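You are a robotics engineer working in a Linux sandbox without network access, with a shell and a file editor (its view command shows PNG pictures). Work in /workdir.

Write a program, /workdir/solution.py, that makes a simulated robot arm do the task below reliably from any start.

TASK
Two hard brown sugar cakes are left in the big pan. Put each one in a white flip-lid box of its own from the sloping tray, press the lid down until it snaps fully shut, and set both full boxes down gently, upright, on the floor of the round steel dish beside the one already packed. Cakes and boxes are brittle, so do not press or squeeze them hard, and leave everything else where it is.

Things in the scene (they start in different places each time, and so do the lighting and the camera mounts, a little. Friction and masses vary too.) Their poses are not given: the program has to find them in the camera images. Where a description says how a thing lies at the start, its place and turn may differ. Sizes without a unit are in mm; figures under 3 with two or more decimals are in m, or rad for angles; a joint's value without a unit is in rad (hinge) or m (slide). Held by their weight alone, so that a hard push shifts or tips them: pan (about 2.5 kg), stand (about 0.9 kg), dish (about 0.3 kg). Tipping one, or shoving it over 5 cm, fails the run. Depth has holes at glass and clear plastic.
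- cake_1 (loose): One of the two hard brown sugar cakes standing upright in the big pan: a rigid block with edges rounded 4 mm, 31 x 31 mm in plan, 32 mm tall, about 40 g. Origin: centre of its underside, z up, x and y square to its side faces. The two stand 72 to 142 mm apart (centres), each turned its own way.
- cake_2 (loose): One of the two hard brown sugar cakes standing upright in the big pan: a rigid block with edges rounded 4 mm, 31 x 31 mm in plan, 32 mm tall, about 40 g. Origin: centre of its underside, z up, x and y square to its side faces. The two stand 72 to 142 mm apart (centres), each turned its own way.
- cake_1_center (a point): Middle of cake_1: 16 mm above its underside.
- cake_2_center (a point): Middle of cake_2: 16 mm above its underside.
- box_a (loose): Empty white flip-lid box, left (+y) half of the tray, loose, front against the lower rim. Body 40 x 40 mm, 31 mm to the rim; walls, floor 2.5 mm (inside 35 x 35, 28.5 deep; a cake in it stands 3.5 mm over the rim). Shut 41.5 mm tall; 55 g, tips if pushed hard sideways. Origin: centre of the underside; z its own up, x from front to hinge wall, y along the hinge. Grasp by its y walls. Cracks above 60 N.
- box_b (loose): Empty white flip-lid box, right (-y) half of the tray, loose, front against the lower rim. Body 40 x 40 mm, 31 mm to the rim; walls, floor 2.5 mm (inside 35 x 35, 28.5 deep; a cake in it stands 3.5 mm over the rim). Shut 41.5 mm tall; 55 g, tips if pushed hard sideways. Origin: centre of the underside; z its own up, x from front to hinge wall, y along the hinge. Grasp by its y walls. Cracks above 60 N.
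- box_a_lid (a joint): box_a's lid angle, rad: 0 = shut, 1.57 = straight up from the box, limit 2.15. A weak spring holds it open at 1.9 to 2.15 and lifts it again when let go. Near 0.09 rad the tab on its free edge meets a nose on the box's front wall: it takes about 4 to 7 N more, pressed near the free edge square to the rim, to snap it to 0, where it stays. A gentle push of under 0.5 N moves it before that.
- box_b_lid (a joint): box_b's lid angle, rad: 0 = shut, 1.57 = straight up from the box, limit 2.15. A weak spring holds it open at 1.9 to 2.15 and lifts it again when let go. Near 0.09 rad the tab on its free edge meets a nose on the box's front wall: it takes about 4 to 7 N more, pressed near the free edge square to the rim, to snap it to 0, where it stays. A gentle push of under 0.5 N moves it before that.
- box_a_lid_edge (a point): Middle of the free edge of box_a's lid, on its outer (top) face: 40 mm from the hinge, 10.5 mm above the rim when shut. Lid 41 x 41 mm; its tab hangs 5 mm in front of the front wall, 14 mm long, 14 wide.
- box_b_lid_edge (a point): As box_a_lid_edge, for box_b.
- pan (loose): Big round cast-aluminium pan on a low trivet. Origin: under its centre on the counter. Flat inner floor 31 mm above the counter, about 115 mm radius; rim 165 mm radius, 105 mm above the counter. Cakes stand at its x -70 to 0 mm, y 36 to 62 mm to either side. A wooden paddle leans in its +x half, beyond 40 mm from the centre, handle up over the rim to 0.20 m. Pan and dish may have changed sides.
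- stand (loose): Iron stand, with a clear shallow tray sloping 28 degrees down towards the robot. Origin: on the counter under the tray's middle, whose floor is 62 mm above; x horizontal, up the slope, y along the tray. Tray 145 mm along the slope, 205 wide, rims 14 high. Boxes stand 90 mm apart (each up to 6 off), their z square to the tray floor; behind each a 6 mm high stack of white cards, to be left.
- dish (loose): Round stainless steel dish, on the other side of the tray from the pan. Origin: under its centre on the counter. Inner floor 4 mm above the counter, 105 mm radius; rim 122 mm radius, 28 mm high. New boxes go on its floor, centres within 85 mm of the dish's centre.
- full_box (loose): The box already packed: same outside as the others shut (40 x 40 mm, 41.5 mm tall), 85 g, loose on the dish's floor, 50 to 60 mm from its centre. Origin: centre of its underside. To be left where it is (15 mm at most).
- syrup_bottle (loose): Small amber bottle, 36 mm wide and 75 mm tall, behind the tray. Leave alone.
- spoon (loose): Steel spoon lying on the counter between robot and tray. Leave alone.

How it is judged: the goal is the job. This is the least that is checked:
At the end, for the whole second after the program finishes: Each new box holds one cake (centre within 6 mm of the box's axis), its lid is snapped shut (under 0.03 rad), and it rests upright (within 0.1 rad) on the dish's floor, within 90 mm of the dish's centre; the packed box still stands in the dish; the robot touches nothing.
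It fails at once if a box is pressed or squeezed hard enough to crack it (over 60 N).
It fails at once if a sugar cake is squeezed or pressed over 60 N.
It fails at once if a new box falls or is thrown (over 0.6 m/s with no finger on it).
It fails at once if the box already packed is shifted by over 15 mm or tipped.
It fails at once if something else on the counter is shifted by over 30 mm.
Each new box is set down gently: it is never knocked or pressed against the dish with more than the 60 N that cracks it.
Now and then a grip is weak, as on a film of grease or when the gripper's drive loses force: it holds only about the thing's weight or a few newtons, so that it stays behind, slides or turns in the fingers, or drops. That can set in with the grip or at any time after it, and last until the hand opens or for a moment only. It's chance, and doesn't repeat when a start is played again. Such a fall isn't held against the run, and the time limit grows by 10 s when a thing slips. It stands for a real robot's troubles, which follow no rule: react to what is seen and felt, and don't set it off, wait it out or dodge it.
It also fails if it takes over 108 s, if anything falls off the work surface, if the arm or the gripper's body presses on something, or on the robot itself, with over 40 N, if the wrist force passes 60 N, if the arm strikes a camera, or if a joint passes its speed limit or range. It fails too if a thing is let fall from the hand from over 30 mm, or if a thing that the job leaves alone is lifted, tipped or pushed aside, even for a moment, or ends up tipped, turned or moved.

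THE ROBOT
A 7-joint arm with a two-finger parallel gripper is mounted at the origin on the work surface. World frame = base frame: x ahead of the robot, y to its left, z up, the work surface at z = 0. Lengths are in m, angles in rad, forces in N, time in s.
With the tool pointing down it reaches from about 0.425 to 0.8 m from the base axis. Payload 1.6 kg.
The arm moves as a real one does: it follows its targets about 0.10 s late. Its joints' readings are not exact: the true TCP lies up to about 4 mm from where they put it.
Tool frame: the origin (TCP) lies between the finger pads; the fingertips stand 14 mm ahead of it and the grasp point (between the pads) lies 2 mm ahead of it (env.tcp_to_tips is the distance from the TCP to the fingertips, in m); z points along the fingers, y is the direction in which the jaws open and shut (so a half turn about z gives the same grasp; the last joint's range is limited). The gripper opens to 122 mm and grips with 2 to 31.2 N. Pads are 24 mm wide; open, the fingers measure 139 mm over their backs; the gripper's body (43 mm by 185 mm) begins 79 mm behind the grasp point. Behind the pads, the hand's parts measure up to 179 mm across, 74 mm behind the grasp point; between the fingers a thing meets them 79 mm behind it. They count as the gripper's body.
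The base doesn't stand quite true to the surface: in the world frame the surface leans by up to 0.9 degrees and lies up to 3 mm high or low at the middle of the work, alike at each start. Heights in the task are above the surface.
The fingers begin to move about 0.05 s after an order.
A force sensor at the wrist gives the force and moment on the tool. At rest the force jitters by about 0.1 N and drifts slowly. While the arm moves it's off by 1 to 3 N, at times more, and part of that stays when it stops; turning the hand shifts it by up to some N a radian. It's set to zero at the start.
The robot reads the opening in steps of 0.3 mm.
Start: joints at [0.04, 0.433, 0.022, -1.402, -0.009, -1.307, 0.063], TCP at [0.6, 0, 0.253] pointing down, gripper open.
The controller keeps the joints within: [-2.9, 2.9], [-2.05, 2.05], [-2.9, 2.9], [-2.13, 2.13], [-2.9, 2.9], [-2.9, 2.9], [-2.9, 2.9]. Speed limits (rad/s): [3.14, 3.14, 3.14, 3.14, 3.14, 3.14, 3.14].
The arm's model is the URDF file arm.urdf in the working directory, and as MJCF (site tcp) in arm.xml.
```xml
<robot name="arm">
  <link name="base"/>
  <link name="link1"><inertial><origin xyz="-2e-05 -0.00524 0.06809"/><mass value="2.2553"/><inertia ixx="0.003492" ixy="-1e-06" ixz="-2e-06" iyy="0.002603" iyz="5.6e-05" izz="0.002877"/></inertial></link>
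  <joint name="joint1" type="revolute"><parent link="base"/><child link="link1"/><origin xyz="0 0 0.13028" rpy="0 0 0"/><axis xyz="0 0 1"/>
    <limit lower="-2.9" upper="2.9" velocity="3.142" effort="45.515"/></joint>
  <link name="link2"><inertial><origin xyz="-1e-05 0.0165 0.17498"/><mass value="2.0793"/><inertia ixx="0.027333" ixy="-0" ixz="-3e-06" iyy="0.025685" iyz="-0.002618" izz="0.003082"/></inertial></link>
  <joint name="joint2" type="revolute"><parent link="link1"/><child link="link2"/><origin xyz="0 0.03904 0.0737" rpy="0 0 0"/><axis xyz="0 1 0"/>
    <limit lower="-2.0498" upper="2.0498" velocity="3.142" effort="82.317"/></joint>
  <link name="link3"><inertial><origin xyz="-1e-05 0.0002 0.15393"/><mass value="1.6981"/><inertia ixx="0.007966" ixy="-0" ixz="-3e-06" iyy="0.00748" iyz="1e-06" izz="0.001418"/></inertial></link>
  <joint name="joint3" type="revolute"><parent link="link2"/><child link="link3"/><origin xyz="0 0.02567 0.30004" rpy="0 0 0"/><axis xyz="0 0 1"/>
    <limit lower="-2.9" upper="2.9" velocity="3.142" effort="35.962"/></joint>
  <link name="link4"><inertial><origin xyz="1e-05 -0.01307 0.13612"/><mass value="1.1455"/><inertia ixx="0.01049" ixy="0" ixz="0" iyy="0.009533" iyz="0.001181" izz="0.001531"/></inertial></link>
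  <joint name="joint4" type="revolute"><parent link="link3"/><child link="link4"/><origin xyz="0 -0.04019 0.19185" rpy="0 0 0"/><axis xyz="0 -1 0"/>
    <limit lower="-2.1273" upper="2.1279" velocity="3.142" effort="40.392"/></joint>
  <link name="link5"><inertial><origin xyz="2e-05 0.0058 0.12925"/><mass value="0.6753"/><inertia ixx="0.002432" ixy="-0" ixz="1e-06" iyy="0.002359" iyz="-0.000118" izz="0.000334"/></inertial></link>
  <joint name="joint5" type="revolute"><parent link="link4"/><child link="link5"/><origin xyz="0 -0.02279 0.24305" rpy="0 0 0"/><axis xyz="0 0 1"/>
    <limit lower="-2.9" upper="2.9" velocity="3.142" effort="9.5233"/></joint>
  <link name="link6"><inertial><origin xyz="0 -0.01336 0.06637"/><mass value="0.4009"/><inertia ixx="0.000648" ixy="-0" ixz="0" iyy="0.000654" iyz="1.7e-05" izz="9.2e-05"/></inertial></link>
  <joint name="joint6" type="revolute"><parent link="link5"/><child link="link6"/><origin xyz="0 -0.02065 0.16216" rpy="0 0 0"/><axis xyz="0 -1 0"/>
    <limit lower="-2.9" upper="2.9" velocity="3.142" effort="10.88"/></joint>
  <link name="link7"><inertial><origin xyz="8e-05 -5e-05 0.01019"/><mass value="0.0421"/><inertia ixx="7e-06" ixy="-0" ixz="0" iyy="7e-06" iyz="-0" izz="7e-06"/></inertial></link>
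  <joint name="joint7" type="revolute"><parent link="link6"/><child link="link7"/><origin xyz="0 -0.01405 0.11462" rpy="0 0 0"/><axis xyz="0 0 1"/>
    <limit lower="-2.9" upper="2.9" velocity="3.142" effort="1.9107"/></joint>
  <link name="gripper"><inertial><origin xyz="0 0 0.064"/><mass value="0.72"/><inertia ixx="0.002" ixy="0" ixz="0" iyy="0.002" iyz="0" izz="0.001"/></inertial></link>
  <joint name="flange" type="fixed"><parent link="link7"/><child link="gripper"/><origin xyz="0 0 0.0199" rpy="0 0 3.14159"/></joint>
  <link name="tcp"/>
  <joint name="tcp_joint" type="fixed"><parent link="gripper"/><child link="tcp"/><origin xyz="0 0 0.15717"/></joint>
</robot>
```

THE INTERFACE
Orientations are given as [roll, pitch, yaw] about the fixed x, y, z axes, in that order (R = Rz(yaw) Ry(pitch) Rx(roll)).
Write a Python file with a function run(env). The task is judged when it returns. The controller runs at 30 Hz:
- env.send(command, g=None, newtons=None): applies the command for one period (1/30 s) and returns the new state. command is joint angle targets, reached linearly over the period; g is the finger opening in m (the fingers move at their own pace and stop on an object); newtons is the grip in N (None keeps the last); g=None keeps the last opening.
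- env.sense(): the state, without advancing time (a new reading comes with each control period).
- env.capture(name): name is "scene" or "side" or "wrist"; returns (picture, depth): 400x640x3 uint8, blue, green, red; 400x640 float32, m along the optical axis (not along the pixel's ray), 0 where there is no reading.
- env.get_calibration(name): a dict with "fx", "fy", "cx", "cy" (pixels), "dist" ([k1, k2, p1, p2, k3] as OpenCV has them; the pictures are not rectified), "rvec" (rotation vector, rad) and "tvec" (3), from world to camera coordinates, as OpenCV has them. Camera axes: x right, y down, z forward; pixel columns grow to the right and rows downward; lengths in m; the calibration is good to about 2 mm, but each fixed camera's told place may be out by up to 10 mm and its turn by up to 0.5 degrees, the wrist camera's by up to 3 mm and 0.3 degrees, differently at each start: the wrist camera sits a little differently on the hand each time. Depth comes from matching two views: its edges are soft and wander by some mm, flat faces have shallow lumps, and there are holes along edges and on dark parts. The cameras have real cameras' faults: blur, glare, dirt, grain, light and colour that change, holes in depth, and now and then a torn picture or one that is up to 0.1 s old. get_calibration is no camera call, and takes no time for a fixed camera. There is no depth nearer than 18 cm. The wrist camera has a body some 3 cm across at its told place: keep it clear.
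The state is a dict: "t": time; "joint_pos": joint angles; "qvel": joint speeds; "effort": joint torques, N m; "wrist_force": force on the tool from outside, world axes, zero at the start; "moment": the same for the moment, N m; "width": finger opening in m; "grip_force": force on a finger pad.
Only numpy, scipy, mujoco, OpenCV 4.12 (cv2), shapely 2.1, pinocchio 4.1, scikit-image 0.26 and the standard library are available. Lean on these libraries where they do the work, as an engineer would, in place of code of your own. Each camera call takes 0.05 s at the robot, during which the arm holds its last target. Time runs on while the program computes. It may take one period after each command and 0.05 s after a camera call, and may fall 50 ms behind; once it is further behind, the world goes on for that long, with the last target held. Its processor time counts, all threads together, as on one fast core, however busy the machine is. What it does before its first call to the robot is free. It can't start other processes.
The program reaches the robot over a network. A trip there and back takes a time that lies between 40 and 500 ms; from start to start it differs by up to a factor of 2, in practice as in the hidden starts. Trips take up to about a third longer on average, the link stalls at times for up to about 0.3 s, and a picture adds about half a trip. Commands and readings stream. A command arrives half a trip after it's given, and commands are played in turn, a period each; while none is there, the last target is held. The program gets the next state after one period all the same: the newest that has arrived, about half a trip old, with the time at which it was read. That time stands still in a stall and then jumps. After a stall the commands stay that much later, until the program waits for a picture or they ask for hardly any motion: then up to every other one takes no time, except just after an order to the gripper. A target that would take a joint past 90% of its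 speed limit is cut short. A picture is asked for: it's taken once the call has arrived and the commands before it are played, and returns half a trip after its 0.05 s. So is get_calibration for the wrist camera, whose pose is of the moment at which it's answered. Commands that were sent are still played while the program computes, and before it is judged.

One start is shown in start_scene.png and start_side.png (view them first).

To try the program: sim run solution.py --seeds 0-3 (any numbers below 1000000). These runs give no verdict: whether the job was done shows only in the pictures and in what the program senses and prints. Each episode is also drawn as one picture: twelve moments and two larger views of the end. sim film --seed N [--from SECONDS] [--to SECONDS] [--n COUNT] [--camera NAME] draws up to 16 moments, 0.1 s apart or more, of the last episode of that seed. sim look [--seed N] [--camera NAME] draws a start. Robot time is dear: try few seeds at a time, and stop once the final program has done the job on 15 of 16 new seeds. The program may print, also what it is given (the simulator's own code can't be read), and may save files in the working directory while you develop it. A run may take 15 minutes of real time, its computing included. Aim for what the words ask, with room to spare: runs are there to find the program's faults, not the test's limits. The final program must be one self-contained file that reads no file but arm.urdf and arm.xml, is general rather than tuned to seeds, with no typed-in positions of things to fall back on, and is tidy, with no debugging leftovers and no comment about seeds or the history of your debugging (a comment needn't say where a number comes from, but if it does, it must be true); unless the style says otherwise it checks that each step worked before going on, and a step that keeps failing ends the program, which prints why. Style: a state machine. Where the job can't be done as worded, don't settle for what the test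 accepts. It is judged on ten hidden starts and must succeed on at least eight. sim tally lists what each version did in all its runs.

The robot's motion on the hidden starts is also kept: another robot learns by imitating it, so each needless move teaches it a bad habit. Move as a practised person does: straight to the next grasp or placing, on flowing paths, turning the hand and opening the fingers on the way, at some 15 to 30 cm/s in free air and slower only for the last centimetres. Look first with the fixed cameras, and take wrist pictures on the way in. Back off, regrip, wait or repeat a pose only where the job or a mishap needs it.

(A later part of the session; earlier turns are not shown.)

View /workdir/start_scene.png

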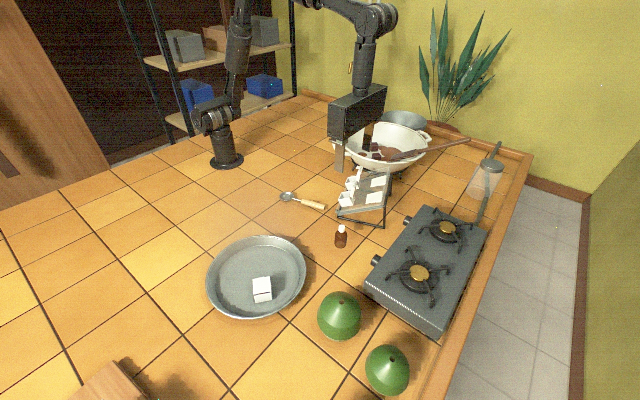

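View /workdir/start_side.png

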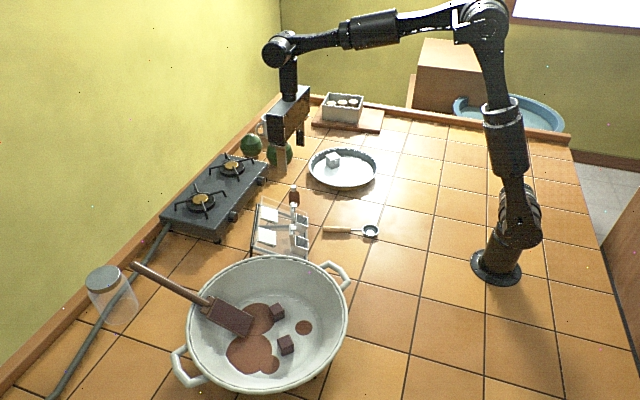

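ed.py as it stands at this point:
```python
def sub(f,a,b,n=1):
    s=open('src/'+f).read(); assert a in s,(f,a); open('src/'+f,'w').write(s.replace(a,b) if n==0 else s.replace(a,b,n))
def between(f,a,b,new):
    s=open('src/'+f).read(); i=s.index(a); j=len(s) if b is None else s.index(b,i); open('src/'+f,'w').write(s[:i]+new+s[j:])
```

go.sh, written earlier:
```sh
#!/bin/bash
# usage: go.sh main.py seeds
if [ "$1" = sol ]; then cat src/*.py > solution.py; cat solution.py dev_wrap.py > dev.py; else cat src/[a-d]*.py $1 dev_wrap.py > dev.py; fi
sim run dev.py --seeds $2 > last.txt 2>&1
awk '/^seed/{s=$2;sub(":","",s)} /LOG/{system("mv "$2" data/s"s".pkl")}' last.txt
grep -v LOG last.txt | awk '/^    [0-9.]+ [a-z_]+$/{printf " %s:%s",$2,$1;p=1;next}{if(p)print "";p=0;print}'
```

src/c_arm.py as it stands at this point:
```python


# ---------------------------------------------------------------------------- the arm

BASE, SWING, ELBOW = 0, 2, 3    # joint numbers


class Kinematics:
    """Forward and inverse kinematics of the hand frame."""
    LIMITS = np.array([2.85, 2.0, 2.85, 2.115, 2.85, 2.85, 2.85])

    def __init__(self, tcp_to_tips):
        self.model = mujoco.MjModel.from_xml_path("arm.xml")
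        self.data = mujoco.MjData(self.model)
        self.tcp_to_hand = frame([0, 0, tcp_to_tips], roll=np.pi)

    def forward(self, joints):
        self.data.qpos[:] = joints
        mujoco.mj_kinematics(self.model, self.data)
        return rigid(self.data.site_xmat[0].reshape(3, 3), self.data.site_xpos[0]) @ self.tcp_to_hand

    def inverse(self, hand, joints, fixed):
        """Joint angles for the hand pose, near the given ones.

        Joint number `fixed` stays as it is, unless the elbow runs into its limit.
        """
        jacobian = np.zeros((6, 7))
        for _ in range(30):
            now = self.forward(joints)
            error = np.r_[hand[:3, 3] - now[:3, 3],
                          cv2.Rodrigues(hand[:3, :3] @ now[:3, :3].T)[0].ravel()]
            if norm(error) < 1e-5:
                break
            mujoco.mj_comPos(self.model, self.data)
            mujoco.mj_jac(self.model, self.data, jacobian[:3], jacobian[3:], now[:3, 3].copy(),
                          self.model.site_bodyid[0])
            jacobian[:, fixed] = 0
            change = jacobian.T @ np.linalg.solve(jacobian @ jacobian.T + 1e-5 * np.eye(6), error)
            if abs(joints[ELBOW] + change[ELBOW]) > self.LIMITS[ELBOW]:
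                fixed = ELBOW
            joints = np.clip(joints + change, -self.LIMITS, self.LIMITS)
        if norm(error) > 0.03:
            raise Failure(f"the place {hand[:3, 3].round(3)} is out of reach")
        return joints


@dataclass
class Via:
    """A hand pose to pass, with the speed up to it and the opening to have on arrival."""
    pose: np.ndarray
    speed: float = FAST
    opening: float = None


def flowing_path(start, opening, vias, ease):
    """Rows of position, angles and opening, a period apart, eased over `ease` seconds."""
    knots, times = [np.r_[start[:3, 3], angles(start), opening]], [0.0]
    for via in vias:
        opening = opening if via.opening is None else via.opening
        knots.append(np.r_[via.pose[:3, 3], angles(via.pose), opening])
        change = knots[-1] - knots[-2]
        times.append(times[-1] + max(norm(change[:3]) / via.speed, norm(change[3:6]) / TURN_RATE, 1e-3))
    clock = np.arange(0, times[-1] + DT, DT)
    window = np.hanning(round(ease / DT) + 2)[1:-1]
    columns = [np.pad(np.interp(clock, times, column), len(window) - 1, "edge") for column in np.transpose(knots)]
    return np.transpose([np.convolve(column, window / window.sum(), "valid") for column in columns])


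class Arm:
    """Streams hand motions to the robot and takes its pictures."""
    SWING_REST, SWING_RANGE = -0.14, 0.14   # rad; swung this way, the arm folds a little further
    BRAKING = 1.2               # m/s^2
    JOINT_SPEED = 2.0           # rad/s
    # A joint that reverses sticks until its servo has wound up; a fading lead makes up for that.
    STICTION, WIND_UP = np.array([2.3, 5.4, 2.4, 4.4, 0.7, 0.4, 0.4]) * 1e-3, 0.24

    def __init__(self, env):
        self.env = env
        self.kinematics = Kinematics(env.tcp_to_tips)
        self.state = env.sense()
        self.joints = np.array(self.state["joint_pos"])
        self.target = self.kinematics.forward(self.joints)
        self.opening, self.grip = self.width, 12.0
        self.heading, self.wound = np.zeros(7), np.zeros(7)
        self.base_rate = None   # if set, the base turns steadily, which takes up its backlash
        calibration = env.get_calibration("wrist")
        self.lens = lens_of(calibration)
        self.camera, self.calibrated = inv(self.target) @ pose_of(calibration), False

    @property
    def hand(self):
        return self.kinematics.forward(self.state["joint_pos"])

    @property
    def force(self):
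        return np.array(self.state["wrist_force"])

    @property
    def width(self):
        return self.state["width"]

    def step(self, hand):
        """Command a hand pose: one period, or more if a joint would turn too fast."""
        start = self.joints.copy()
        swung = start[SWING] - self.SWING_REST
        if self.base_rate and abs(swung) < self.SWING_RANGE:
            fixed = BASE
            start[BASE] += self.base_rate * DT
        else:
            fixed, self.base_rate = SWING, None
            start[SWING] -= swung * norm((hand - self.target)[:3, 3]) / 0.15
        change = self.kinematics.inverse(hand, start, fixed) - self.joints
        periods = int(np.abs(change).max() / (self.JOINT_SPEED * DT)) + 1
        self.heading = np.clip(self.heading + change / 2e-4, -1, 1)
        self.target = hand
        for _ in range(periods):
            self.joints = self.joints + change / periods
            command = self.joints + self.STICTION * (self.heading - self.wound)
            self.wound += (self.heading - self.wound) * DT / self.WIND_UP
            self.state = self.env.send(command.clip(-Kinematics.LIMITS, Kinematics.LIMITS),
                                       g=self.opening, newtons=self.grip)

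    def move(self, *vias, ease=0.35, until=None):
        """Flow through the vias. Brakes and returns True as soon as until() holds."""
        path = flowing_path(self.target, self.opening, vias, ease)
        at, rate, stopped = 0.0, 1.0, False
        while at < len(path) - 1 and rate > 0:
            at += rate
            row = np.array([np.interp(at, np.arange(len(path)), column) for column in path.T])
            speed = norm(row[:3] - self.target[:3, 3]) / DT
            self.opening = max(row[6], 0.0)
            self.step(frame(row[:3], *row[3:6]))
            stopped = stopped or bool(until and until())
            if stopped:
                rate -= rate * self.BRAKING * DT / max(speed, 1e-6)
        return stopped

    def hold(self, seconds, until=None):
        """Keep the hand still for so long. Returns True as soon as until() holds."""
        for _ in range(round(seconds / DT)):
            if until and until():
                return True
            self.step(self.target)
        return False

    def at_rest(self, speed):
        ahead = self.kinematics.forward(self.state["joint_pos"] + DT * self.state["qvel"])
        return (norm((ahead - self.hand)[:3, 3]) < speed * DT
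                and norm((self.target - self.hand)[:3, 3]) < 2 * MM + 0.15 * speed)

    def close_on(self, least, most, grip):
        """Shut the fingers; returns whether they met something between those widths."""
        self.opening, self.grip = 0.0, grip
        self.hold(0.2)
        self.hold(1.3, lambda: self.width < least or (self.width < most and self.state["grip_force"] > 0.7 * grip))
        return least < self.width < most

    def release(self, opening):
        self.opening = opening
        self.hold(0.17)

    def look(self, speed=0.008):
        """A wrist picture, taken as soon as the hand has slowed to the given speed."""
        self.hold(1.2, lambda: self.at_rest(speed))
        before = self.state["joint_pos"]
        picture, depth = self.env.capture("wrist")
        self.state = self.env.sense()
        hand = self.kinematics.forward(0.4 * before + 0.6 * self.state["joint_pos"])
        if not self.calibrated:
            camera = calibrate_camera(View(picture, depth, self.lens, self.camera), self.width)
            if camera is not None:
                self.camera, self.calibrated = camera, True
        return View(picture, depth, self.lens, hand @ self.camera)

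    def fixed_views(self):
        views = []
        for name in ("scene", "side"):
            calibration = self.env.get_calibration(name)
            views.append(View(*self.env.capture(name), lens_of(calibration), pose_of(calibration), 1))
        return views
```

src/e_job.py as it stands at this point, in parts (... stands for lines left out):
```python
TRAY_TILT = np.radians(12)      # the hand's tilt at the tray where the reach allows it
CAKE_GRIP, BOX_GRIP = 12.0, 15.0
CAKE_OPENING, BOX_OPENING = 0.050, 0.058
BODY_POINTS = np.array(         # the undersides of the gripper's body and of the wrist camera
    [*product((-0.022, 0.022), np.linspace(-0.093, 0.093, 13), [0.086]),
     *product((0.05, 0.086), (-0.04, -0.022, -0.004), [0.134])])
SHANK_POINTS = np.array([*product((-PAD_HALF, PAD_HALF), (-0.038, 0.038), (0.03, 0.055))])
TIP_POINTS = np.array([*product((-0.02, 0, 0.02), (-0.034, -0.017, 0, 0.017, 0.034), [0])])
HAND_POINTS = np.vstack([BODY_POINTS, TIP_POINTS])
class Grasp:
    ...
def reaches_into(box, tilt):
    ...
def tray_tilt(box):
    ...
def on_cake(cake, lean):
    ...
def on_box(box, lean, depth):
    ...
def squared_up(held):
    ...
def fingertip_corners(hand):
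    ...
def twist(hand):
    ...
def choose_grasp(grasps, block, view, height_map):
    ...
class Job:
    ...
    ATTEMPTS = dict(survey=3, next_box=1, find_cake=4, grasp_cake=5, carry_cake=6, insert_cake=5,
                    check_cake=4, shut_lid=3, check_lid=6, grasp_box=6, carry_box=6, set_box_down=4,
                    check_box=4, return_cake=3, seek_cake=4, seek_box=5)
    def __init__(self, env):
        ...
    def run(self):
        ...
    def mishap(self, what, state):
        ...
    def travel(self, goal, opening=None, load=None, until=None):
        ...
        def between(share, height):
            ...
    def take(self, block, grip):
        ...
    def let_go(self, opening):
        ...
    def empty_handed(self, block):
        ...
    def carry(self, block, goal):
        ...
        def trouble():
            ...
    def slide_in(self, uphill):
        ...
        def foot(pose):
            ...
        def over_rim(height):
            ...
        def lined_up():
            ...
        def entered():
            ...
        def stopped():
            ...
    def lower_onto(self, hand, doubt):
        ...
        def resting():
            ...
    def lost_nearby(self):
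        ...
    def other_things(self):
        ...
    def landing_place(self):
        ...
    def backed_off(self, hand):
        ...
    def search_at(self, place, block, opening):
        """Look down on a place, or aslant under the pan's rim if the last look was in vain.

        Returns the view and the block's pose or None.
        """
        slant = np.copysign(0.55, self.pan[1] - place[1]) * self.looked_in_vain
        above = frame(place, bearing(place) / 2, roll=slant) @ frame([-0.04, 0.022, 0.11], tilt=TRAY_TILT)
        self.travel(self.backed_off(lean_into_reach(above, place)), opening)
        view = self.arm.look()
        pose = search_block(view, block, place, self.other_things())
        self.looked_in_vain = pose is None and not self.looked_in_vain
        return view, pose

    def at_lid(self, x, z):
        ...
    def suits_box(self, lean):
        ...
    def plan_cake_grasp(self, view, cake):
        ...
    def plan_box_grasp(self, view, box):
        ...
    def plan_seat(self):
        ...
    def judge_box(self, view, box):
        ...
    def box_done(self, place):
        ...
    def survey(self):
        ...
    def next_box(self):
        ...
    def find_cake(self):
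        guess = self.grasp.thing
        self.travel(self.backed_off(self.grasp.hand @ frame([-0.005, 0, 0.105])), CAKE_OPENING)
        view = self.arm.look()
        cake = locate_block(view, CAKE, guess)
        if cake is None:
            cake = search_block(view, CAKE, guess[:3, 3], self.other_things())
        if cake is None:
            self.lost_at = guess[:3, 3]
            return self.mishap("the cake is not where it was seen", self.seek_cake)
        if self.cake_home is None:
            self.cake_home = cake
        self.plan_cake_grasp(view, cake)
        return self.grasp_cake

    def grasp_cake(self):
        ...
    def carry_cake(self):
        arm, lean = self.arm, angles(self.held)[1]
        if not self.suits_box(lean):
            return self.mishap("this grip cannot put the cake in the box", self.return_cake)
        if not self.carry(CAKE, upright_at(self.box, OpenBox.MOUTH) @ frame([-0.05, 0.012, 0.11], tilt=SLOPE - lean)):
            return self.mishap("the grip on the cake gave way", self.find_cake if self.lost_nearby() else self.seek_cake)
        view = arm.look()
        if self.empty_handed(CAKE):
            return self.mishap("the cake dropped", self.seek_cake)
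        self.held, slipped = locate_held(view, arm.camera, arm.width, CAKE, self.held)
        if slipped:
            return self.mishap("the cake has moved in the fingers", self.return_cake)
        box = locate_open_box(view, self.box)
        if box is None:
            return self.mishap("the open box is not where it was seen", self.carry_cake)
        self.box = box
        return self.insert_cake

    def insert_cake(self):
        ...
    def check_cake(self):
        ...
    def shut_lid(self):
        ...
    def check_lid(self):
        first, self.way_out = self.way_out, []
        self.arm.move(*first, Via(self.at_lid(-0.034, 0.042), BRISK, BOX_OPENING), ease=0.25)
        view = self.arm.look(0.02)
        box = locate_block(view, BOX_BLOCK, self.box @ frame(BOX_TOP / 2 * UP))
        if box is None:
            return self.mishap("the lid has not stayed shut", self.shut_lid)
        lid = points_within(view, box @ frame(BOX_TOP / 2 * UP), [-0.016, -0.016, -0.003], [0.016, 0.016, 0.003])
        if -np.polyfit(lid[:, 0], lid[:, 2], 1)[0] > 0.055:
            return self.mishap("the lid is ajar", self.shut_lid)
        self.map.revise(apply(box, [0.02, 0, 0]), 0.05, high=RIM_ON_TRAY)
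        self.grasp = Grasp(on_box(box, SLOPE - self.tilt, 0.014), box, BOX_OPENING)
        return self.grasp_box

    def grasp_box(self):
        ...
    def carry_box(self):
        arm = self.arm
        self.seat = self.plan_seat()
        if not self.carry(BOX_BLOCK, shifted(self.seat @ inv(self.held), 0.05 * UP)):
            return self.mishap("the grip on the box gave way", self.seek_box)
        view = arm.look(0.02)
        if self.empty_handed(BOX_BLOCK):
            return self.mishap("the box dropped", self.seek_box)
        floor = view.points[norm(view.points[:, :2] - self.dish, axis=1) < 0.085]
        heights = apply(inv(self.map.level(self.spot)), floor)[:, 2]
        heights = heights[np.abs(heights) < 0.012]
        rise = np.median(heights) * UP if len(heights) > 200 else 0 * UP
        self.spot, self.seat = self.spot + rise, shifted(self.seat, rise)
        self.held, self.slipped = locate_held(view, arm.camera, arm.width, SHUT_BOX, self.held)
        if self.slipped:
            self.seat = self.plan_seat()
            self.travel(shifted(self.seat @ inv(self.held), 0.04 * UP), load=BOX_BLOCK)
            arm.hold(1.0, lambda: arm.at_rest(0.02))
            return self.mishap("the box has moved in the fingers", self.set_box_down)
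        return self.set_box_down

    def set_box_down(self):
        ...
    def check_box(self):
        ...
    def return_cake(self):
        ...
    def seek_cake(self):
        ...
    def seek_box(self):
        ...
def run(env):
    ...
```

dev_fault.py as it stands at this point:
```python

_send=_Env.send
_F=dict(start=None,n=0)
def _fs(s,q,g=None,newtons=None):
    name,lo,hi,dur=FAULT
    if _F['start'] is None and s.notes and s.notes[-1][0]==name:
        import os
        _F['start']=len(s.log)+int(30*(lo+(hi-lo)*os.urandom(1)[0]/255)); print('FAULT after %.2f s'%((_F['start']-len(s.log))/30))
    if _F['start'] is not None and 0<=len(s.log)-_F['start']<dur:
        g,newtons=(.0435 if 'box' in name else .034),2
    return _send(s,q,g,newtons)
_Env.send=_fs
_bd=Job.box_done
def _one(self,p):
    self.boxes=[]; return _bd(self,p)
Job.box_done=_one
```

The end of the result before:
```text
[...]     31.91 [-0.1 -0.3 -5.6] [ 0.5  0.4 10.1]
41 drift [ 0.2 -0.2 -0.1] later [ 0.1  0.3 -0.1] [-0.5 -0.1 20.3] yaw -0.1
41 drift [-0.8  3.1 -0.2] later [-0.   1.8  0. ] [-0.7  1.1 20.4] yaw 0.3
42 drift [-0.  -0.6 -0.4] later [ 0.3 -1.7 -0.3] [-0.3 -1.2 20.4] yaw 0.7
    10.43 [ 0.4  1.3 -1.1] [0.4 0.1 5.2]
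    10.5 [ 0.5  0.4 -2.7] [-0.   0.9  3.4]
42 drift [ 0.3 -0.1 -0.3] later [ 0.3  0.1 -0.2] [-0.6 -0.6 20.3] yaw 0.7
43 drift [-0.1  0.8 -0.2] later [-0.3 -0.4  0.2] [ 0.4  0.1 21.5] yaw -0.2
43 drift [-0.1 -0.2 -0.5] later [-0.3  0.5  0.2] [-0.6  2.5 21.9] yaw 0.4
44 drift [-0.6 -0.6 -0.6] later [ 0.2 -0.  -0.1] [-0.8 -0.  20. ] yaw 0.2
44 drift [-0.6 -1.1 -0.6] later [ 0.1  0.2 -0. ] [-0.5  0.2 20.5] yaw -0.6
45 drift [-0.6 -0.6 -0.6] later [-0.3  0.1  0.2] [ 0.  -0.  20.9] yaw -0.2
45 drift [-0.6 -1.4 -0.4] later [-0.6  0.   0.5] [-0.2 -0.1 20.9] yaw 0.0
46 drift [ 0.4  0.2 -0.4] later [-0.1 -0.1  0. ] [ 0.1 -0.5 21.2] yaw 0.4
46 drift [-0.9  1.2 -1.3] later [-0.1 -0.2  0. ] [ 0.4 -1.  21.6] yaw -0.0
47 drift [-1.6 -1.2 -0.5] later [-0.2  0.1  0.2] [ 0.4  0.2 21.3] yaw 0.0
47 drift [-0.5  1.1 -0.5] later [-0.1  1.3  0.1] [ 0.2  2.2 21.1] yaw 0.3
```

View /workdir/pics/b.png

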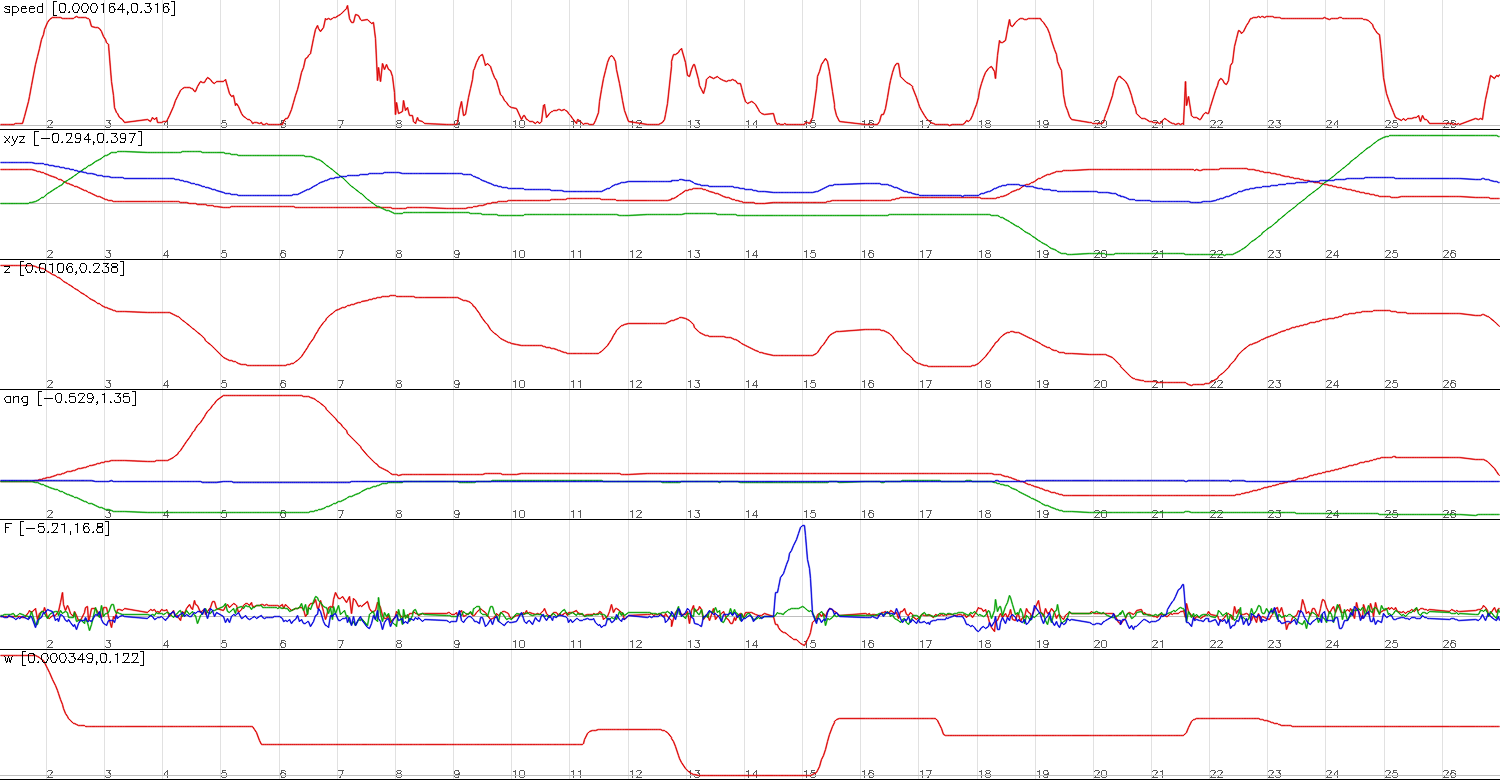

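```bash
cd /workdir; python - <<'E'
from ed import *
between('c_arm.py','    def look(','        if not self.calibrated','''    def look(self, speed=0.02):
        """A wrist picture, taken as soon as the hand has slowed to the given speed."""
        for _ in range(2):
            self.hold(1.0, lambda: self.at_rest(speed))
            before = self.state["joint_pos"]
            picture, depth = self.env.capture("wrist")
            self.state = self.env.sense()
            if norm((self.hand - self.kinematics.forward(before))[:3, 3]) < 0.25 * speed:
                break
        hand = self.kinematics.forward(0.4 * before + 0.6 * self.state["joint_pos"])
''')
sub('e_job.py','''        view = arm.look()
        if self.empty_handed(CAKE)''','''        view = arm.look(0.008)
        if self.empty_handed(CAKE)''')
sub('e_job.py','look(0.02)','look()',0)
sub('e_job.py','''        view = self.arm.look()
        cake = locate''','''        view = self.arm.look(0.015)
        cake = locate''')
sub('e_job.py','if -np.polyfit(','if len(lid) < 100 or -np.polyfit(')
s=open('dev_fault.py').read()
s=s.replace("    if _F['start'] is not None and 0<=","""    if dur<0 and _F['start'] is not None and len(s.log)>=_F['start'] and not _F['n']:
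        if g>0: _F['n']=1
        else: newtons=2
    if _F['start'] is not None and 0<=""");open('dev_fault.py','w').write(s)
E
export V=1; ./go.sh sol 50 "('carry_box',0,0,-1)"; ./go.sh sol 51 "('carry_box',0.7,0.7,-1)";./go.sh sol 52 "('carry_box',0.25,0.25,12)"; ./go.sh sol 53-54 "('insert_cake',0.3,0.8,4)"; ./go.sh sol 55 "('carry_cake',0.7,0.7,-1)"
```

```text
seed 50: ran (25.67 s, 0.63 s of it while the program computed)
  peaks : {'wrist_N': 12.7, 'joint_speed': 0.29}
 survey:0 next_box:0 find_cake:0 grasp_cake:2 carry_cake:4 insert_cake:7 check_cake:9 shut_lid:10 check_lid:12 grasp_box:13 carry_box:15
    FAULT after 0.00 s
    15.9 s: the grip on the box gave way
 seek_box:15 grasp_box:18 carry_box:20 set_box_down:22
    Both boxes are packed, shut and standing in the dish.
    END t=23.8
1 run
seed 51: ran (21.62 s, 0.48 s of it while the program computed)
  peaks : {'wrist_N': 13.68, 'joint_speed': 0.34}
 survey:0 next_box:1 find_cake:1 grasp_cake:3 carry_cake:4 insert_cake:7 check_cake:9 shut_lid:10 check_lid:12 grasp_box:13 carry_box:15
    FAULT after 0.70 s
 set_box_down:18
    Both boxes are packed, shut and standing in the dish.
    END t=19.8
1 run
seed 52: ran (26.36 s, 0.66 s of it while the program computed)
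  peaks : {'wrist_N': 25.9, 'joint_speed': 0.49}
 survey:0 next_box:1 find_cake:1 grasp_cake:3 carry_cake:4 insert_cake:7 check_cake:9 shut_lid:10 check_lid:13 grasp_box:14 carry_box:15
    FAULT after 0.23 s
    16.5 s: the grip on the box gave way
 seek_box:16 grasp_box:19 carry_box:20 set_box_down:23
    Both boxes are packed, shut and standing in the dish.
    END t=24.5
1 run
seed 53: ran (36.44 s, 0.68 s of it while the program computed)
  peaks : {'wrist_N': 19.13, 'joint_speed': 0.44}
 survey:0 next_box:1 find_cake:1 grasp_cake:4 carry_cake:6 insert_cake:8
    FAULT after 0.53 s
 check_cake:10
    11.2 s: the cake is not seated in the box
 seek_cake:11 find_cake:14 grasp_cake:16 carry_cake:18 insert_cake:20 check_cake:22 shut_lid:24 check_lid:26 grasp_box:27 carry_box:29 set_box_down:32
    Both boxes are packed, shut and standing in the dish.
    END t=34.4
seed 54: ran (34.53 s, 0.66 s of it while the program computed)
  peaks : {'wrist_N': 20.25, 'joint_speed': 0.43}
 survey:0 next_box:1 find_cake:1 grasp_cake:4 carry_cake:5 insert_cake:8
    FAULT after 0.47 s
 check_cake:10
    11.1 s: the cake is not seated in the box
 seek_cake:11 find_cake:14 grasp_cake:16 carry_cake:17 insert_cake:20 check_cake:22 shut_lid:23 check_lid:25 grasp_box:27 carry_box:28 set_box_down:30
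    Both boxes are packed, shut and standing in the dish.
    END t=32.5
2 run
seed 55: ran (26.46 s, 0.51 s of it while the program computed)
  peaks : {'wrist_N': 14.88, 'joint_speed': 0.28}
 survey:0 next_box:1 find_cake:1 grasp_cake:3 carry_cake:5
    FAULT after 0.70 s
    5.8 s: the grip on the cake gave way
 find_cake:5 grasp_cake:7 carry_cake:9 insert_cake:11 check_cake:13 shut_lid:15 check_lid:17 grasp_box:18 carry_box:20 set_box_down:22
    Both boxes are packed, shut and standing in the dish.
    END t=24.4
1 run
```

```bash
cd /workdir; cat src/*.py > solution.py; wc solution.py; awk 'length>120{print FILENAME": "FNR": "$0}' solution.py; python - <<'E'
import re,collections
s=open('solution.py').read();c=collections.Counter(re.findall(r'\w+',s))
print([n for n in set(re.findall(r'def (\w+)',s))|set(re.findall(r'\b[A-Z_]{3,}\b',s)) if c[n]<2])
exec(open('u.py').read())
D=load(52);print([(round(l[3]['t'],1),int(norm(l[3]['wrist_force']))) for l in D['log'][::3] if norm(l[3]['wrist_force'])>8])
E
sed -n '/^class Job/,$p' solution.py
```

```text
 1467  8171 70218 solution.py
solution.py: 1324:             return self.mishap("the grip on the cake gave way", self.find_cake if self.lost_nearby() else self.seek_cake)
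['MORPH_CLOSE', 'MORPH_GRADIENT', 'INTER_LINEAR', 'MORPH_OPEN', 'BORDER_CONSTANT']
[(13.1, 9), (13.2, 12), (13.3, 13), (16.4, 16), (16.5, 24)]
class Job:
    """The state machine. Each state acts, checks the result and returns the next state.

    survey, then for each box: next_box > find_cake > grasp_cake > carry_cake > insert_cake >
    check_cake > shut_lid > check_lid > grasp_box > carry_box > set_box_down (> check_box).
    Mishaps lead to return_cake, seek_cake and seek_box.
    """
    ATTEMPTS = dict(survey=3, next_box=1, find_cake=4, grasp_cake=5, carry_cake=6, insert_cake=5,
                    check_cake=4, shut_lid=3, check_lid=6, grasp_box=6, carry_box=6, set_box_down=4,
                    check_box=4, return_cake=3, seek_cake=4, seek_box=5)

    def __init__(self, env):
        self.arm = Arm(env)
        self.visits = Counter()
        self.map = self.pan = self.dish = None
        self.cakes, self.boxes, self.spots = [], [], []     # still to do
        self.in_dish = []                                   # places of the boxes in the dish
        self.cake_home = self.box = self.spot = self.tilt = None
        self.grasp = self.held = self.seat = self.lost_at = None
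        self.slipped = self.tumbled = False                 # what has happened to the box
        self.looked_in_vain = False
        self.way_out = []                                   # vias that begin the next journey

    def run(self):
        state = self.survey
        while state:
            self.visits[state.__name__] += 1
            if self.visits[state.__name__] > self.ATTEMPTS[state.__name__]:
                raise Failure(f"step {state.__name__} keeps failing")
            state = state()

    def mishap(self, what, state):
        print(f"{self.arm.state['t']:.1f} s: {what}")
        return state

    # ------------------------------------------------------------------------ shared moves

    def travel(self, goal, opening=None, load=None, until=None):
        """Go to the goal in one arc that keeps the hand and its load above what stands between."""
        first, self.way_out = self.way_out, []
        start, goal = first[-1].pose if first else self.arm.target, lean_into_reach(goal)
        points = np.vstack([HAND_POINTS, apply(self.held, 1.3 * load.corners)]) if load else HAND_POINTS
        ends = np.array([np.r_[pose[:3, 3], angles(pose)] for pose in (start, goal)])

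        def between(share, height):
            row = ends[0] + share * (ends[1] - ends[0])
            return frame([*row[:2], height], *row[3:])

        lowest = [(share, 0.02 - self.map.clearance(apply(between(share, 0), points)))
                  for share in np.linspace(0, 1, 41)]
        hull = MultiPoint([(0, -1), (0, start[2, 3]), *lowest, (1, goal[2, 3]), (1, -1)]).convex_hull
        arc = np.array(sorted(corner for corner in set(hull.exterior.coords) if corner[1] > -1))
        vias = [Via(lean_into_reach(between(share, np.interp(share, *arc.T))), FAST, opening if share > 0.2 else None)
                for share in np.union1d(arc[:, 0], np.linspace(0, 1, 6))]
        return self.arm.move(*first, *vias, Via(goal), ease=0.75, until=until)

    def take(self, block, grip):
        """Carry out self.grasp; returns whether the block is now between the fingers."""
        arm, hand = self.arm, self.grasp.hand
        arm.move(Via(hand @ frame(0.033 * UP), BRISK, self.grasp.opening), Via(hand @ frame(0.007 * UP), MEDIUM),
                 Via(hand, SLOW), ease=0.4)
        gripped = arm.close_on(block.width - 3 * MM, block.width + self.grasp.bulge + 3 * MM, grip)
        self.held = squared_up(inv(arm.hand) @ self.grasp.thing)
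        self.lost_at = hand[:3, 3]
        if not gripped:
            self.let_go(self.grasp.opening)
        elif self.map.clearance(fingertip_corners(hand)) < -0.04:    # something overhangs it
            self.way_out = [Via(self.backed_off(hand), BRISK)]
        else:
            support = turned_like(self.grasp.thing, np.eye(4))[:3, 2]
            self.way_out = [Via(lean_into_reach(shifted(hand, 0.015 * (UP + support))), BRISK)]
        return gripped

    def let_go(self, opening):
        self.arm.release(opening)
        self.way_out = [Via(lean_into_reach(self.arm.target @ frame(0.045 * UP)), BRISK)]

    def empty_handed(self, block):
        return self.arm.width < block.width - 4 * MM

    def carry(self, block, goal):
        """Carry the held block to the goal; returns whether it arrived in the hand.

        A grip that is felt to fade while the block is still at its place is given up there.
        """
        arm, origin = self.arm, self.grasp.hand

        def trouble():
            self.lost_at = arm.hand[:3, 3]
            fading = arm.state["grip_force"] < 0.4 * arm.grip and norm((arm.target - origin)[:3, 3]) < 0.025
            return fading or self.empty_handed(block)

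        if not self.travel(goal, load=block, until=trouble):
            return True
        if not self.empty_handed(block):
            unloaded = arm.force
            arm.move(Via(origin, SLOW), until=lambda: self.empty_handed(block) or (arm.force - unloaded)[2] > 5)
            self.let_go(self.grasp.opening)
        return False

    def slide_in(self, uphill):
        """Slide the cake down the box's axis until the fingertips are just clear of the rim.

        Returns False, having backed off, if the cake is stopped at the mouth.
        """
        arm, axis = self.arm, self.box[:3, 2]
        mouth = self.box @ frame(OpenBox.MOUTH + [uphill, 0, 0])
        hand = inv(self.held)
        hand = mouth @ shifted(hand, (2 * MM - fingertip_corners(hand)[:, 2].min()) * UP)
        unloaded = arm.force

        def foot(pose):
            return apply(inv(mouth) @ pose @ self.held, -CAKE_HEIGHT / 2 * UP)

        def over_rim(height):
            return shifted(hand, (height - foot(hand)[2]) * axis)

        def lined_up():
            return np.abs(foot(arm.hand)[:2]).max() < 1.2 * MM

        def entered():
            return foot(arm.hand)[2] < -8 * MM

        def stopped():
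            return (arm.force - unloaded) @ axis > 5 or self.empty_handed(CAKE)

        approach = [Via(over_rim(height), speed) for height, speed in ((0.03, BRISK), (0.012, 0.08), (0.003, SLOW))
                    if height < foot(arm.target)[2]]
        arm.base_rate = np.copysign(0.025, arm.heading[BASE])
        if arm.move(*approach, Via(hand, SLOW), ease=0.4,
                    until=lambda: stopped() or (1.5 * MM < foot(arm.target)[2] < 4 * MM and not lined_up())):
            arm.hold(1.0, lambda: stopped() or lined_up())
            if not stopped():
                arm.move(Via(hand, SLOW), ease=0.2, until=stopped)
        arm.hold(0.6, lambda: stopped() or entered())
        arm.hold(0.3, entered)      # its rounded edges may yet guide it in
        arm.base_rate = None
        if entered() or self.empty_handed(CAKE):
            return True
        arm.move(Via(over_rim(6 * MM), MEDIUM), ease=0.15)
        arm.hold(1.0, lambda: arm.at_rest(0.02))
        return False

    def lower_onto(self, hand, doubt):
        """Lower the load until it is felt to rest, within `doubt` of the given hand pose."""
        arm = self.arm
        unloaded = arm.force

        def resting():
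            near = arm.hand[2, 3] < hand[2, 3] + doubt + 3 * MM
            return (arm.force - unloaded)[2] > (2.5 if near else 6)

        return arm.move(Via(shifted(hand, (doubt + 6 * MM) * UP), MEDIUM), Via(shifted(hand, doubt * UP), 0.025),
                        Via(shifted(hand, -4 * MM * UP), CREEP), ease=0.3, until=resting) or arm.hold(0.4, resting)

    def lost_nearby(self):
        return norm(self.lost_at[:2] - self.grasp.hand[:2, 3]) < 0.04

    def other_things(self):
        return [cake[:2, 3] for cake in self.cakes] + self.in_dish

    def landing_place(self):
        """Where the fixed cameras see a lost thing, once the hand is out of their way, or else a likely place."""
        self.travel(rigid(self.arm.target[:3, :3], [*self.arm.target[:2, 3], 0.2]))
        self.arm.hold(1.0, lambda: self.arm.at_rest(0.05))
        seen = self.map.find_newcomer(self.arm.fixed_views(), self.lost_at, self.other_things())
        if seen is not None:
            return seen
        if self.looked_in_vain:     # the pan's rim hides the counter beneath it
            return apply(frame([*self.pan, CAKE_HEIGHT], bearing(self.lost_at[:2] - self.pan)), [PAN_RADIUS, 0, 0])
        return np.r_[self.lost_at[:2], RIM_ON_TRAY]

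    def backed_off(self, hand):
        """The hand pose, drawn back along the fingers until it is clear of everything below."""
        while self.map.clearance(apply(hand, HAND_POINTS)) < 0.012:
            hand = hand @ frame(0.01 * UP)
        return hand

    def search_at(self, place, block, opening):
        """Look down on a place, or aslant under the pan's rim if the last look was in vain.

        Returns the view and the block's pose or None.
        """
        slant = np.copysign(0.55, self.pan[1] - place[1]) * self.looked_in_vain
        above = frame(place, bearing(place) / 2, roll=slant) @ frame([-0.04, 0.022, 0.11], tilt=TRAY_TILT)
        self.travel(self.backed_off(lean_into_reach(above, place)), opening)
        view = self.arm.look()
        pose = search_block(view, block, place, self.other_things())
        self.looked_in_vain = pose is None and not self.looked_in_vain
        return view, pose

    def at_lid(self, x, z):
        """The hand at a level offset from the hinge of the box on the tray."""
        return lean_into_reach(upright_at(self.box, OpenBox.HINGE) @ frame([x, 0, z], tilt=self.tilt))

    def suits_box(self, lean):
        """Whether a cake gripped at this lean can be put into the box."""
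        return min(self.tilt, 0) - 0.05 < SLOPE - lean < self.tilt + 0.03

    def plan_cake_grasp(self, view, cake):
        """Prefer the lean that suits the box. A little askew will do, as the pads turn the cake square."""
        best_lean, grasps = SLOPE - self.tilt, []
        ways = ((0, 0), (0, 0.01), (0.35, 0), (-0.35, 0))
        for same, lean, (askew, narrower) in product(top_up(cake), (best_lean, *np.arange(-0.8, 0.81, 0.08)), ways):
            cost = 5 * abs(lean - best_lean) + 5 * (not self.suits_box(lean)) + 30 * abs(askew) + 50 * narrower
            grasps.append(Grasp(on_cake(same @ frame(yaw=askew), lean), same, CAKE_OPENING - narrower, cost))
        self.grasp = choose_grasp(grasps, CAKE, view, self.map)
        if self.grasp is None:
            raise Failure("the cake lies where the hand cannot get at it")

    def plan_box_grasp(self, view, box):
        """Regrasp a stray box: by its y walls if possible, and so that it can be stood upright."""
        grasps = []
        for same, lean, narrower in product(top_up(box), np.radians(np.arange(-45, 46, 7.5)), (0, 6 * MM)):
            jaws = np.abs(same[:3, 1] @ box[:3, :3]).argmax()
            tab = np.ptp(ShutBox.TAB[:, 0]) * (jaws == 0)
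            hand = shifted(same @ frame(tilt=-lean) @ frame(-0.007 * UP), -tab / 2 * box[:3, 0])
            off_axis = np.arccos(np.clip(hand[:3, 2] @ box[:3, 2], -1, 1))
            regrasps = np.count_nonzero(off_axis > np.radians([48, 138]))
            cost = 10 * regrasps + abs(lean) + 3 * (jaws != 1) + 50 * narrower
            grasps.append(Grasp(hand, box, BOX_OPENING + tab - narrower, cost, tab))
            if abs(lean) < 0.3:     # a shallow grasp can stay above the dish's rim
                rise = box[2, 3] + 0.012 - fingertip_corners(hand)[:, 2].min()
                grasps.append(replace(grasps[-1], hand=shifted(hand, rise * UP), cost=cost + 4))
        self.grasp = choose_grasp(grasps, SHUT_BOX, view, self.map)
        if self.grasp is None:
            raise Failure("the box lies where the hand cannot get at it")

    def plan_seat(self):
        """Where the held box is to rest: upright if the grip allows, else with its lid to one side."""
        options, outward = [], self.spot[:2] / norm(self.spot[:2])
        for turn, yaw in product(CUBE_TURNS, np.radians(np.arange(0, 90, 15))):
            seat = self.map.level(self.spot + BOX_TOP / 2 * UP, bearing(self.spot) / 2 + yaw) @ turn
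            hand = seat @ inv(self.held)
            if comfortable(hand):
                body, shanks = [self.map.clearance(apply(hand, part)) for part in (BODY_POINTS, SHANK_POINTS)]
                cost = twist(hand) + 150 * max(0, 0.02 - body) + 50 * max(0, -shanks)
                if body > 0:
                    options.append((cost - 20 * turn[2, 2] + 6 * abs(seat[:2, 2] @ outward), seat))
        if not options:
            raise Failure("the hand cannot reach the dish's floor")
        return min(options, key=lambda option: option[0])[1]

    def judge_box(self, view, box):
        """Go on if the box stands upright on the dish's floor, else pick it up again."""
        if dish_has_moved(view, self.dish):
            raise Failure("the dish has been pushed out of place")
        if box[2, 2] > 0.995 and norm(box[:2, 3] - self.dish) < 0.075 and box[2, 3] < BOX_TOP:
            return self.box_done(box[:3, 3])
        self.plan_box_grasp(view, box)
        self.travel(self.backed_off(self.grasp.hand @ frame(0.06 * UP)))
        return self.grasp_box

    def box_done(self, place):
        self.in_dish.append(place[:2])
        self.map.revise(place, 0.035, low=DISH_FLOOR + BOX_TOP)
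        if not self.boxes:
            print("Both boxes are packed, shut and standing in the dish.")
            return None
        return self.next_box

    # ------------------------------------------------------------------------ states

    def survey(self):
        self.map = HeightMap(self.arm.fixed_views())
        self.pan = self.map.find_vessel(PAN_RADIUS, PAN_RIM, PAN_FLOOR, PAN_FLOOR_RADIUS)
        self.dish = self.map.find_vessel(DISH_RADIUS, DISH_RIM, DISH_FLOOR, DISH_FLOOR_RADIUS)
        if self.pan is None or self.dish is None:
            return self.mishap("the pan or the dish is not to be seen", self.survey)
        cakes = self.map.find_blocks(self.pan, 0.105, PAN_FLOOR + CAKE_HEIGHT, CAKE_HALF, 2)
        packed = self.map.find_blocks(self.dish, 0.08, DISH_FLOOR + BOX_TOP, BOX_HALF, 1)
        boxes = self.map.find_open_boxes(self.pan, self.dish)
        if len(cakes) < 2 or not packed or not boxes:
            return self.mishap("a cake or a box is not to be seen", self.survey)
        # The box nearer the dish goes first, and furthest, so that no box is carried over another.
        self.cakes = [self.map.level([*xy, PAN_FLOOR + CAKE_HEIGHT / 2], bearing(xy) / 2)
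                      for xy in sorted(cakes, key=lambda xy: norm(xy - self.dish))]
        self.boxes = sorted(boxes, key=lambda box: norm(box[:2, 3] - self.dish))
        free_side = frame([*self.dish, DISH_FLOOR], bearing(self.dish - packed[0]))
        self.spots = sorted(apply(free_side, [[0.026, 0.042, 0], [0.026, -0.042, 0]]),
                            key=lambda spot: -norm(spot[:2] - self.pan))
        self.in_dish = packed
        return self.next_box

    def next_box(self):
        self.visits.clear()
        cake, self.box, planned = self.cakes.pop(0), self.boxes.pop(0), self.spots.pop(0)
        self.tilt, self.cake_home, self.tumbled = tray_tilt(self.box), None, False
        self.grasp = Grasp(on_cake(cake, SLOPE - self.tilt), cake, CAKE_OPENING)
        floor = self.map.xy[self.map.within(self.dish, 0.06)]
        room = norm(floor[:, None] - self.in_dish, axis=2).min(1).clip(0, 0.08)
        self.spot = np.r_[floor[np.argmax(room - 0.1 * norm(floor - planned[:2], axis=1))], DISH_FLOOR]
        return self.find_cake

    def find_cake(self):
        guess = self.grasp.thing
        self.travel(self.backed_off(self.grasp.hand @ frame([-0.005, 0, 0.105])), CAKE_OPENING)
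        view = self.arm.look(0.015)
        cake = locate_block(view, CAKE, guess)
        if cake is None:
            cake = search_block(view, CAKE, guess[:3, 3], self.other_things())
        if cake is None:
            self.lost_at = guess[:3, 3]
            return self.mishap("the cake is not where it was seen", self.seek_cake)
        if self.cake_home is None:
            self.cake_home = cake
        self.plan_cake_grasp(view, cake)
        return self.grasp_cake

    def grasp_cake(self):
        if not self.take(CAKE, CAKE_GRIP):
            return self.mishap("the fingers missed the cake", self.find_cake)
        return self.carry_cake

    def carry_cake(self):
        arm, lean = self.arm, angles(self.held)[1]
        if not self.suits_box(lean):
            return self.mishap("this grip cannot put the cake in the box", self.return_cake)
        if not self.carry(CAKE, upright_at(self.box, OpenBox.MOUTH) @ frame([-0.05, 0.012, 0.11], tilt=SLOPE - lean)):
            return self.mishap("the grip on the cake gave way", self.find_cake if self.lost_nearby() else self.seek_cake)
        view = arm.look(0.008)
        if self.empty_handed(CAKE):
            return self.mishap("the cake dropped", self.seek_cake)
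        self.held, slipped = locate_held(view, arm.camera, arm.width, CAKE, self.held)
        if slipped:
            return self.mishap("the cake has moved in the fingers", self.return_cake)
        box = locate_open_box(view, self.box)
        if box is None:
            return self.mishap("the open box is not where it was seen", self.carry_cake)
        self.box = box
        return self.insert_cake

    def insert_cake(self):
        """A cake that sags in the fingers catches on the lower rim, so a second try aims further uphill."""
        if not (self.slide_in(0.0) or self.slide_in(2.5 * MM)):
            self.way_out = [Via(shifted(self.arm.target, 0.06 * self.box[:3, 2]), BRISK)]
            return self.mishap("the cake caught on the rim", self.return_cake)
        self.arm.release(0.046)
        return self.check_cake

    def check_cake(self):
        self.arm.move(Via(self.at_lid(-0.032, 0.055), BRISK))
        top = points_within(self.arm.look(0.03), self.box, [-0.012, -0.011, -0.005], [0.004, 0.011, 0.075])[:, 2]
        if len(top) < 50:
            return self.mishap("the inside of the box is not to be seen", self.check_cake)
        if np.abs(np.percentile(top, [20, 80]) - BOX_WALL - CAKE_HEIGHT).max() > 6 * MM:
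            self.lost_at = self.box[:3, 3]
            return self.mishap("the cake is not seated in the box", self.seek_cake)
        return self.shut_lid

    def shut_lid(self):
        """With shut fingers, reach over the lid, sweep it down and press near its free edge."""
        arm, axis = self.arm, self.box[:3, 2]
        press = self.at_lid(-0.047, -0.008)
        press = shifted(press, apply(self.box, [-0.013, 0, BOX_TOP]) - fingertip_corners(press)[1])
        unloaded, enough = arm.force, 5 + 4 * self.visits["shut_lid"]
        arm.move(Via(self.at_lid(-0.028, 0.059), BRISK), Via(self.at_lid(0.0, 0.066), BRISK, 0.015),
                 Via(self.at_lid(0.036, 0.060), BRISK, 0.0), Via(self.at_lid(0.040, 0.030), BRISK),
                 Via(self.at_lid(-0.018, 0.029), MEDIUM), Via(self.at_lid(-0.042, 0.018), MEDIUM),
                 Via(shifted(press, 7 * MM * axis), 0.07), Via(shifted(press, -MM * axis), 0.025),
                 Via(shifted(press, -8 * MM * axis), CREEP),
                 ease=0.3, until=lambda: norm(arm.force - unloaded) > enough)
        self.way_out = [Via(shifted(arm.target, 0.012 * axis), MEDIUM)]
        return self.check_lid

    def check_lid(self):
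        first, self.way_out = self.way_out, []
        self.arm.move(*first, Via(self.at_lid(-0.034, 0.042), BRISK, BOX_OPENING), ease=0.25)
        view = self.arm.look()
        box = locate_block(view, BOX_BLOCK, self.box @ frame(BOX_TOP / 2 * UP))
        if box is None:
            return self.mishap("the lid has not stayed shut", self.shut_lid)
        lid = points_within(view, box @ frame(BOX_TOP / 2 * UP), [-0.016, -0.016, -0.003], [0.016, 0.016, 0.003])
        if len(lid) < 100 or -np.polyfit(lid[:, 0], lid[:, 2], 1)[0] > 0.055:
            return self.mishap("the lid is ajar", self.shut_lid)
        self.map.revise(apply(box, [0.02, 0, 0]), 0.05, high=RIM_ON_TRAY)
        self.grasp = Grasp(on_box(box, SLOPE - self.tilt, 0.014), box, BOX_OPENING)
        return self.grasp_box

    def grasp_box(self):
        if not self.take(BOX_BLOCK, BOX_GRIP):
            return self.mishap("the fingers missed the box", self.seek_box)
        return self.carry_box

    def carry_box(self):
        arm = self.arm
        self.seat = self.plan_seat()
        if not self.carry(BOX_BLOCK, shifted(self.seat @ inv(self.held), 0.05 * UP)):
            return self.mishap("the grip on the box gave way", self.seek_box)
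        view = arm.look()
        if self.empty_handed(BOX_BLOCK):
            return self.mishap("the box dropped", self.seek_box)
        floor = view.points[norm(view.points[:, :2] - self.dish, axis=1) < 0.085]
        heights = apply(inv(self.map.level(self.spot)), floor)[:, 2]
        heights = heights[np.abs(heights) < 0.012]
        rise = np.median(heights) * UP if len(heights) > 200 else 0 * UP
        self.spot, self.seat = self.spot + rise, shifted(self.seat, rise)
        self.held, self.slipped = locate_held(view, arm.camera, arm.width, SHUT_BOX, self.held)
        if self.slipped:
            self.seat = self.plan_seat()
            self.travel(shifted(self.seat @ inv(self.held), 0.04 * UP), load=BOX_BLOCK)
            arm.hold(1.0, lambda: arm.at_rest(0.02))
            return self.mishap("the box has moved in the fingers", self.set_box_down)
        return self.set_box_down

    def set_box_down(self):
        hand = self.seat @ inv(self.held)
        felt = self.lower_onto(hand, 12 * MM if self.slipped else 2 * MM)
        as_planned = (felt and not self.slipped and not self.tumbled and not self.empty_handed(BOX_BLOCK)
                      and abs((self.arm.hand - hand)[2, 3]) < 3 * MM)
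        self.let_go(BOX_OPENING)
        return self.box_done(self.spot) if as_planned and self.boxes else self.check_box

    def check_box(self):
        """Look back at the box while leaving it; one that has tumbled needs a look from straight above."""
        if self.tumbled:
            view, box = self.search_at(self.spot + BOX_TOP * UP, BOX_BLOCK, BOX_OPENING)
        else:
            self.travel(self.arm.target @ frame(0.11 * UP))
            view = self.arm.look(0.03)
            box = locate_block(view, BOX_BLOCK, self.seat)
        if box is None or not hardly_moved(box, self.seat):
            self.lost_at = self.spot
            return self.mishap("the box is not as it was set down", self.seek_box)
        return self.judge_box(view, right_way_round(view, box) if self.tumbled else box)

    def return_cake(self):
        """Put a badly held cake back in the pan, to take it afresh."""
        seat = turned_like(self.cake_home, frame(yaw=bearing(self.cake_home[:3, 3]) / 2))
        hands = [seat @ frame(yaw=quarter * np.pi / 2) @ inv(self.held) for quarter in (0, 1, -1)]
        hand = max(hands, key=lambda hand: comfortable(hand) + min(self.map.clearance(apply(hand, BODY_POINTS)), 0.01))
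        if self.carry(CAKE, shifted(hand, 0.05 * UP)):
            self.arm.hold(1.0, lambda: self.arm.at_rest(0.02))
            self.lower_onto(hand, 8 * MM)
            self.let_go(0.042)
            self.grasp = Grasp(hand, seat, CAKE_OPENING)
            return self.find_cake
        return self.mishap("the grip on the cake gave way", self.seek_cake)

    def seek_cake(self):
        view, cake = self.search_at(self.landing_place(), CAKE, CAKE_OPENING)
        if cake is None:
            return self.mishap("the lost cake is not to be seen", self.seek_cake)
        if norm(cake[:3, 3] - apply(self.box, (BOX_WALL + CAKE_HEIGHT / 2) * UP)) < 0.008:
            return self.check_cake
        self.plan_cake_grasp(view, cake)
        return self.find_cake

    def seek_box(self):
        left_behind = self.lost_nearby() and self.visits["seek_box"] <= self.visits["grasp_box"]
        place = self.grasp.thing[:3, 3] + 0.01 * UP if left_behind else self.landing_place()
        view, box = self.search_at(place, BOX_BLOCK, BOX_OPENING)
        if box is None:
            return self.mishap("the lost box is not to be seen", self.seek_box)
        self.tumbled = self.tumbled or not hardly_moved(box, self.grasp.thing)
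        return self.judge_box(view, right_way_round(view, box) if self.tumbled else turned_like(box, self.grasp.thing))


def run(env):
    try:
        Job(env).run()
    except Failure as failure:
        print(f"Stopped: {failure}.")
```

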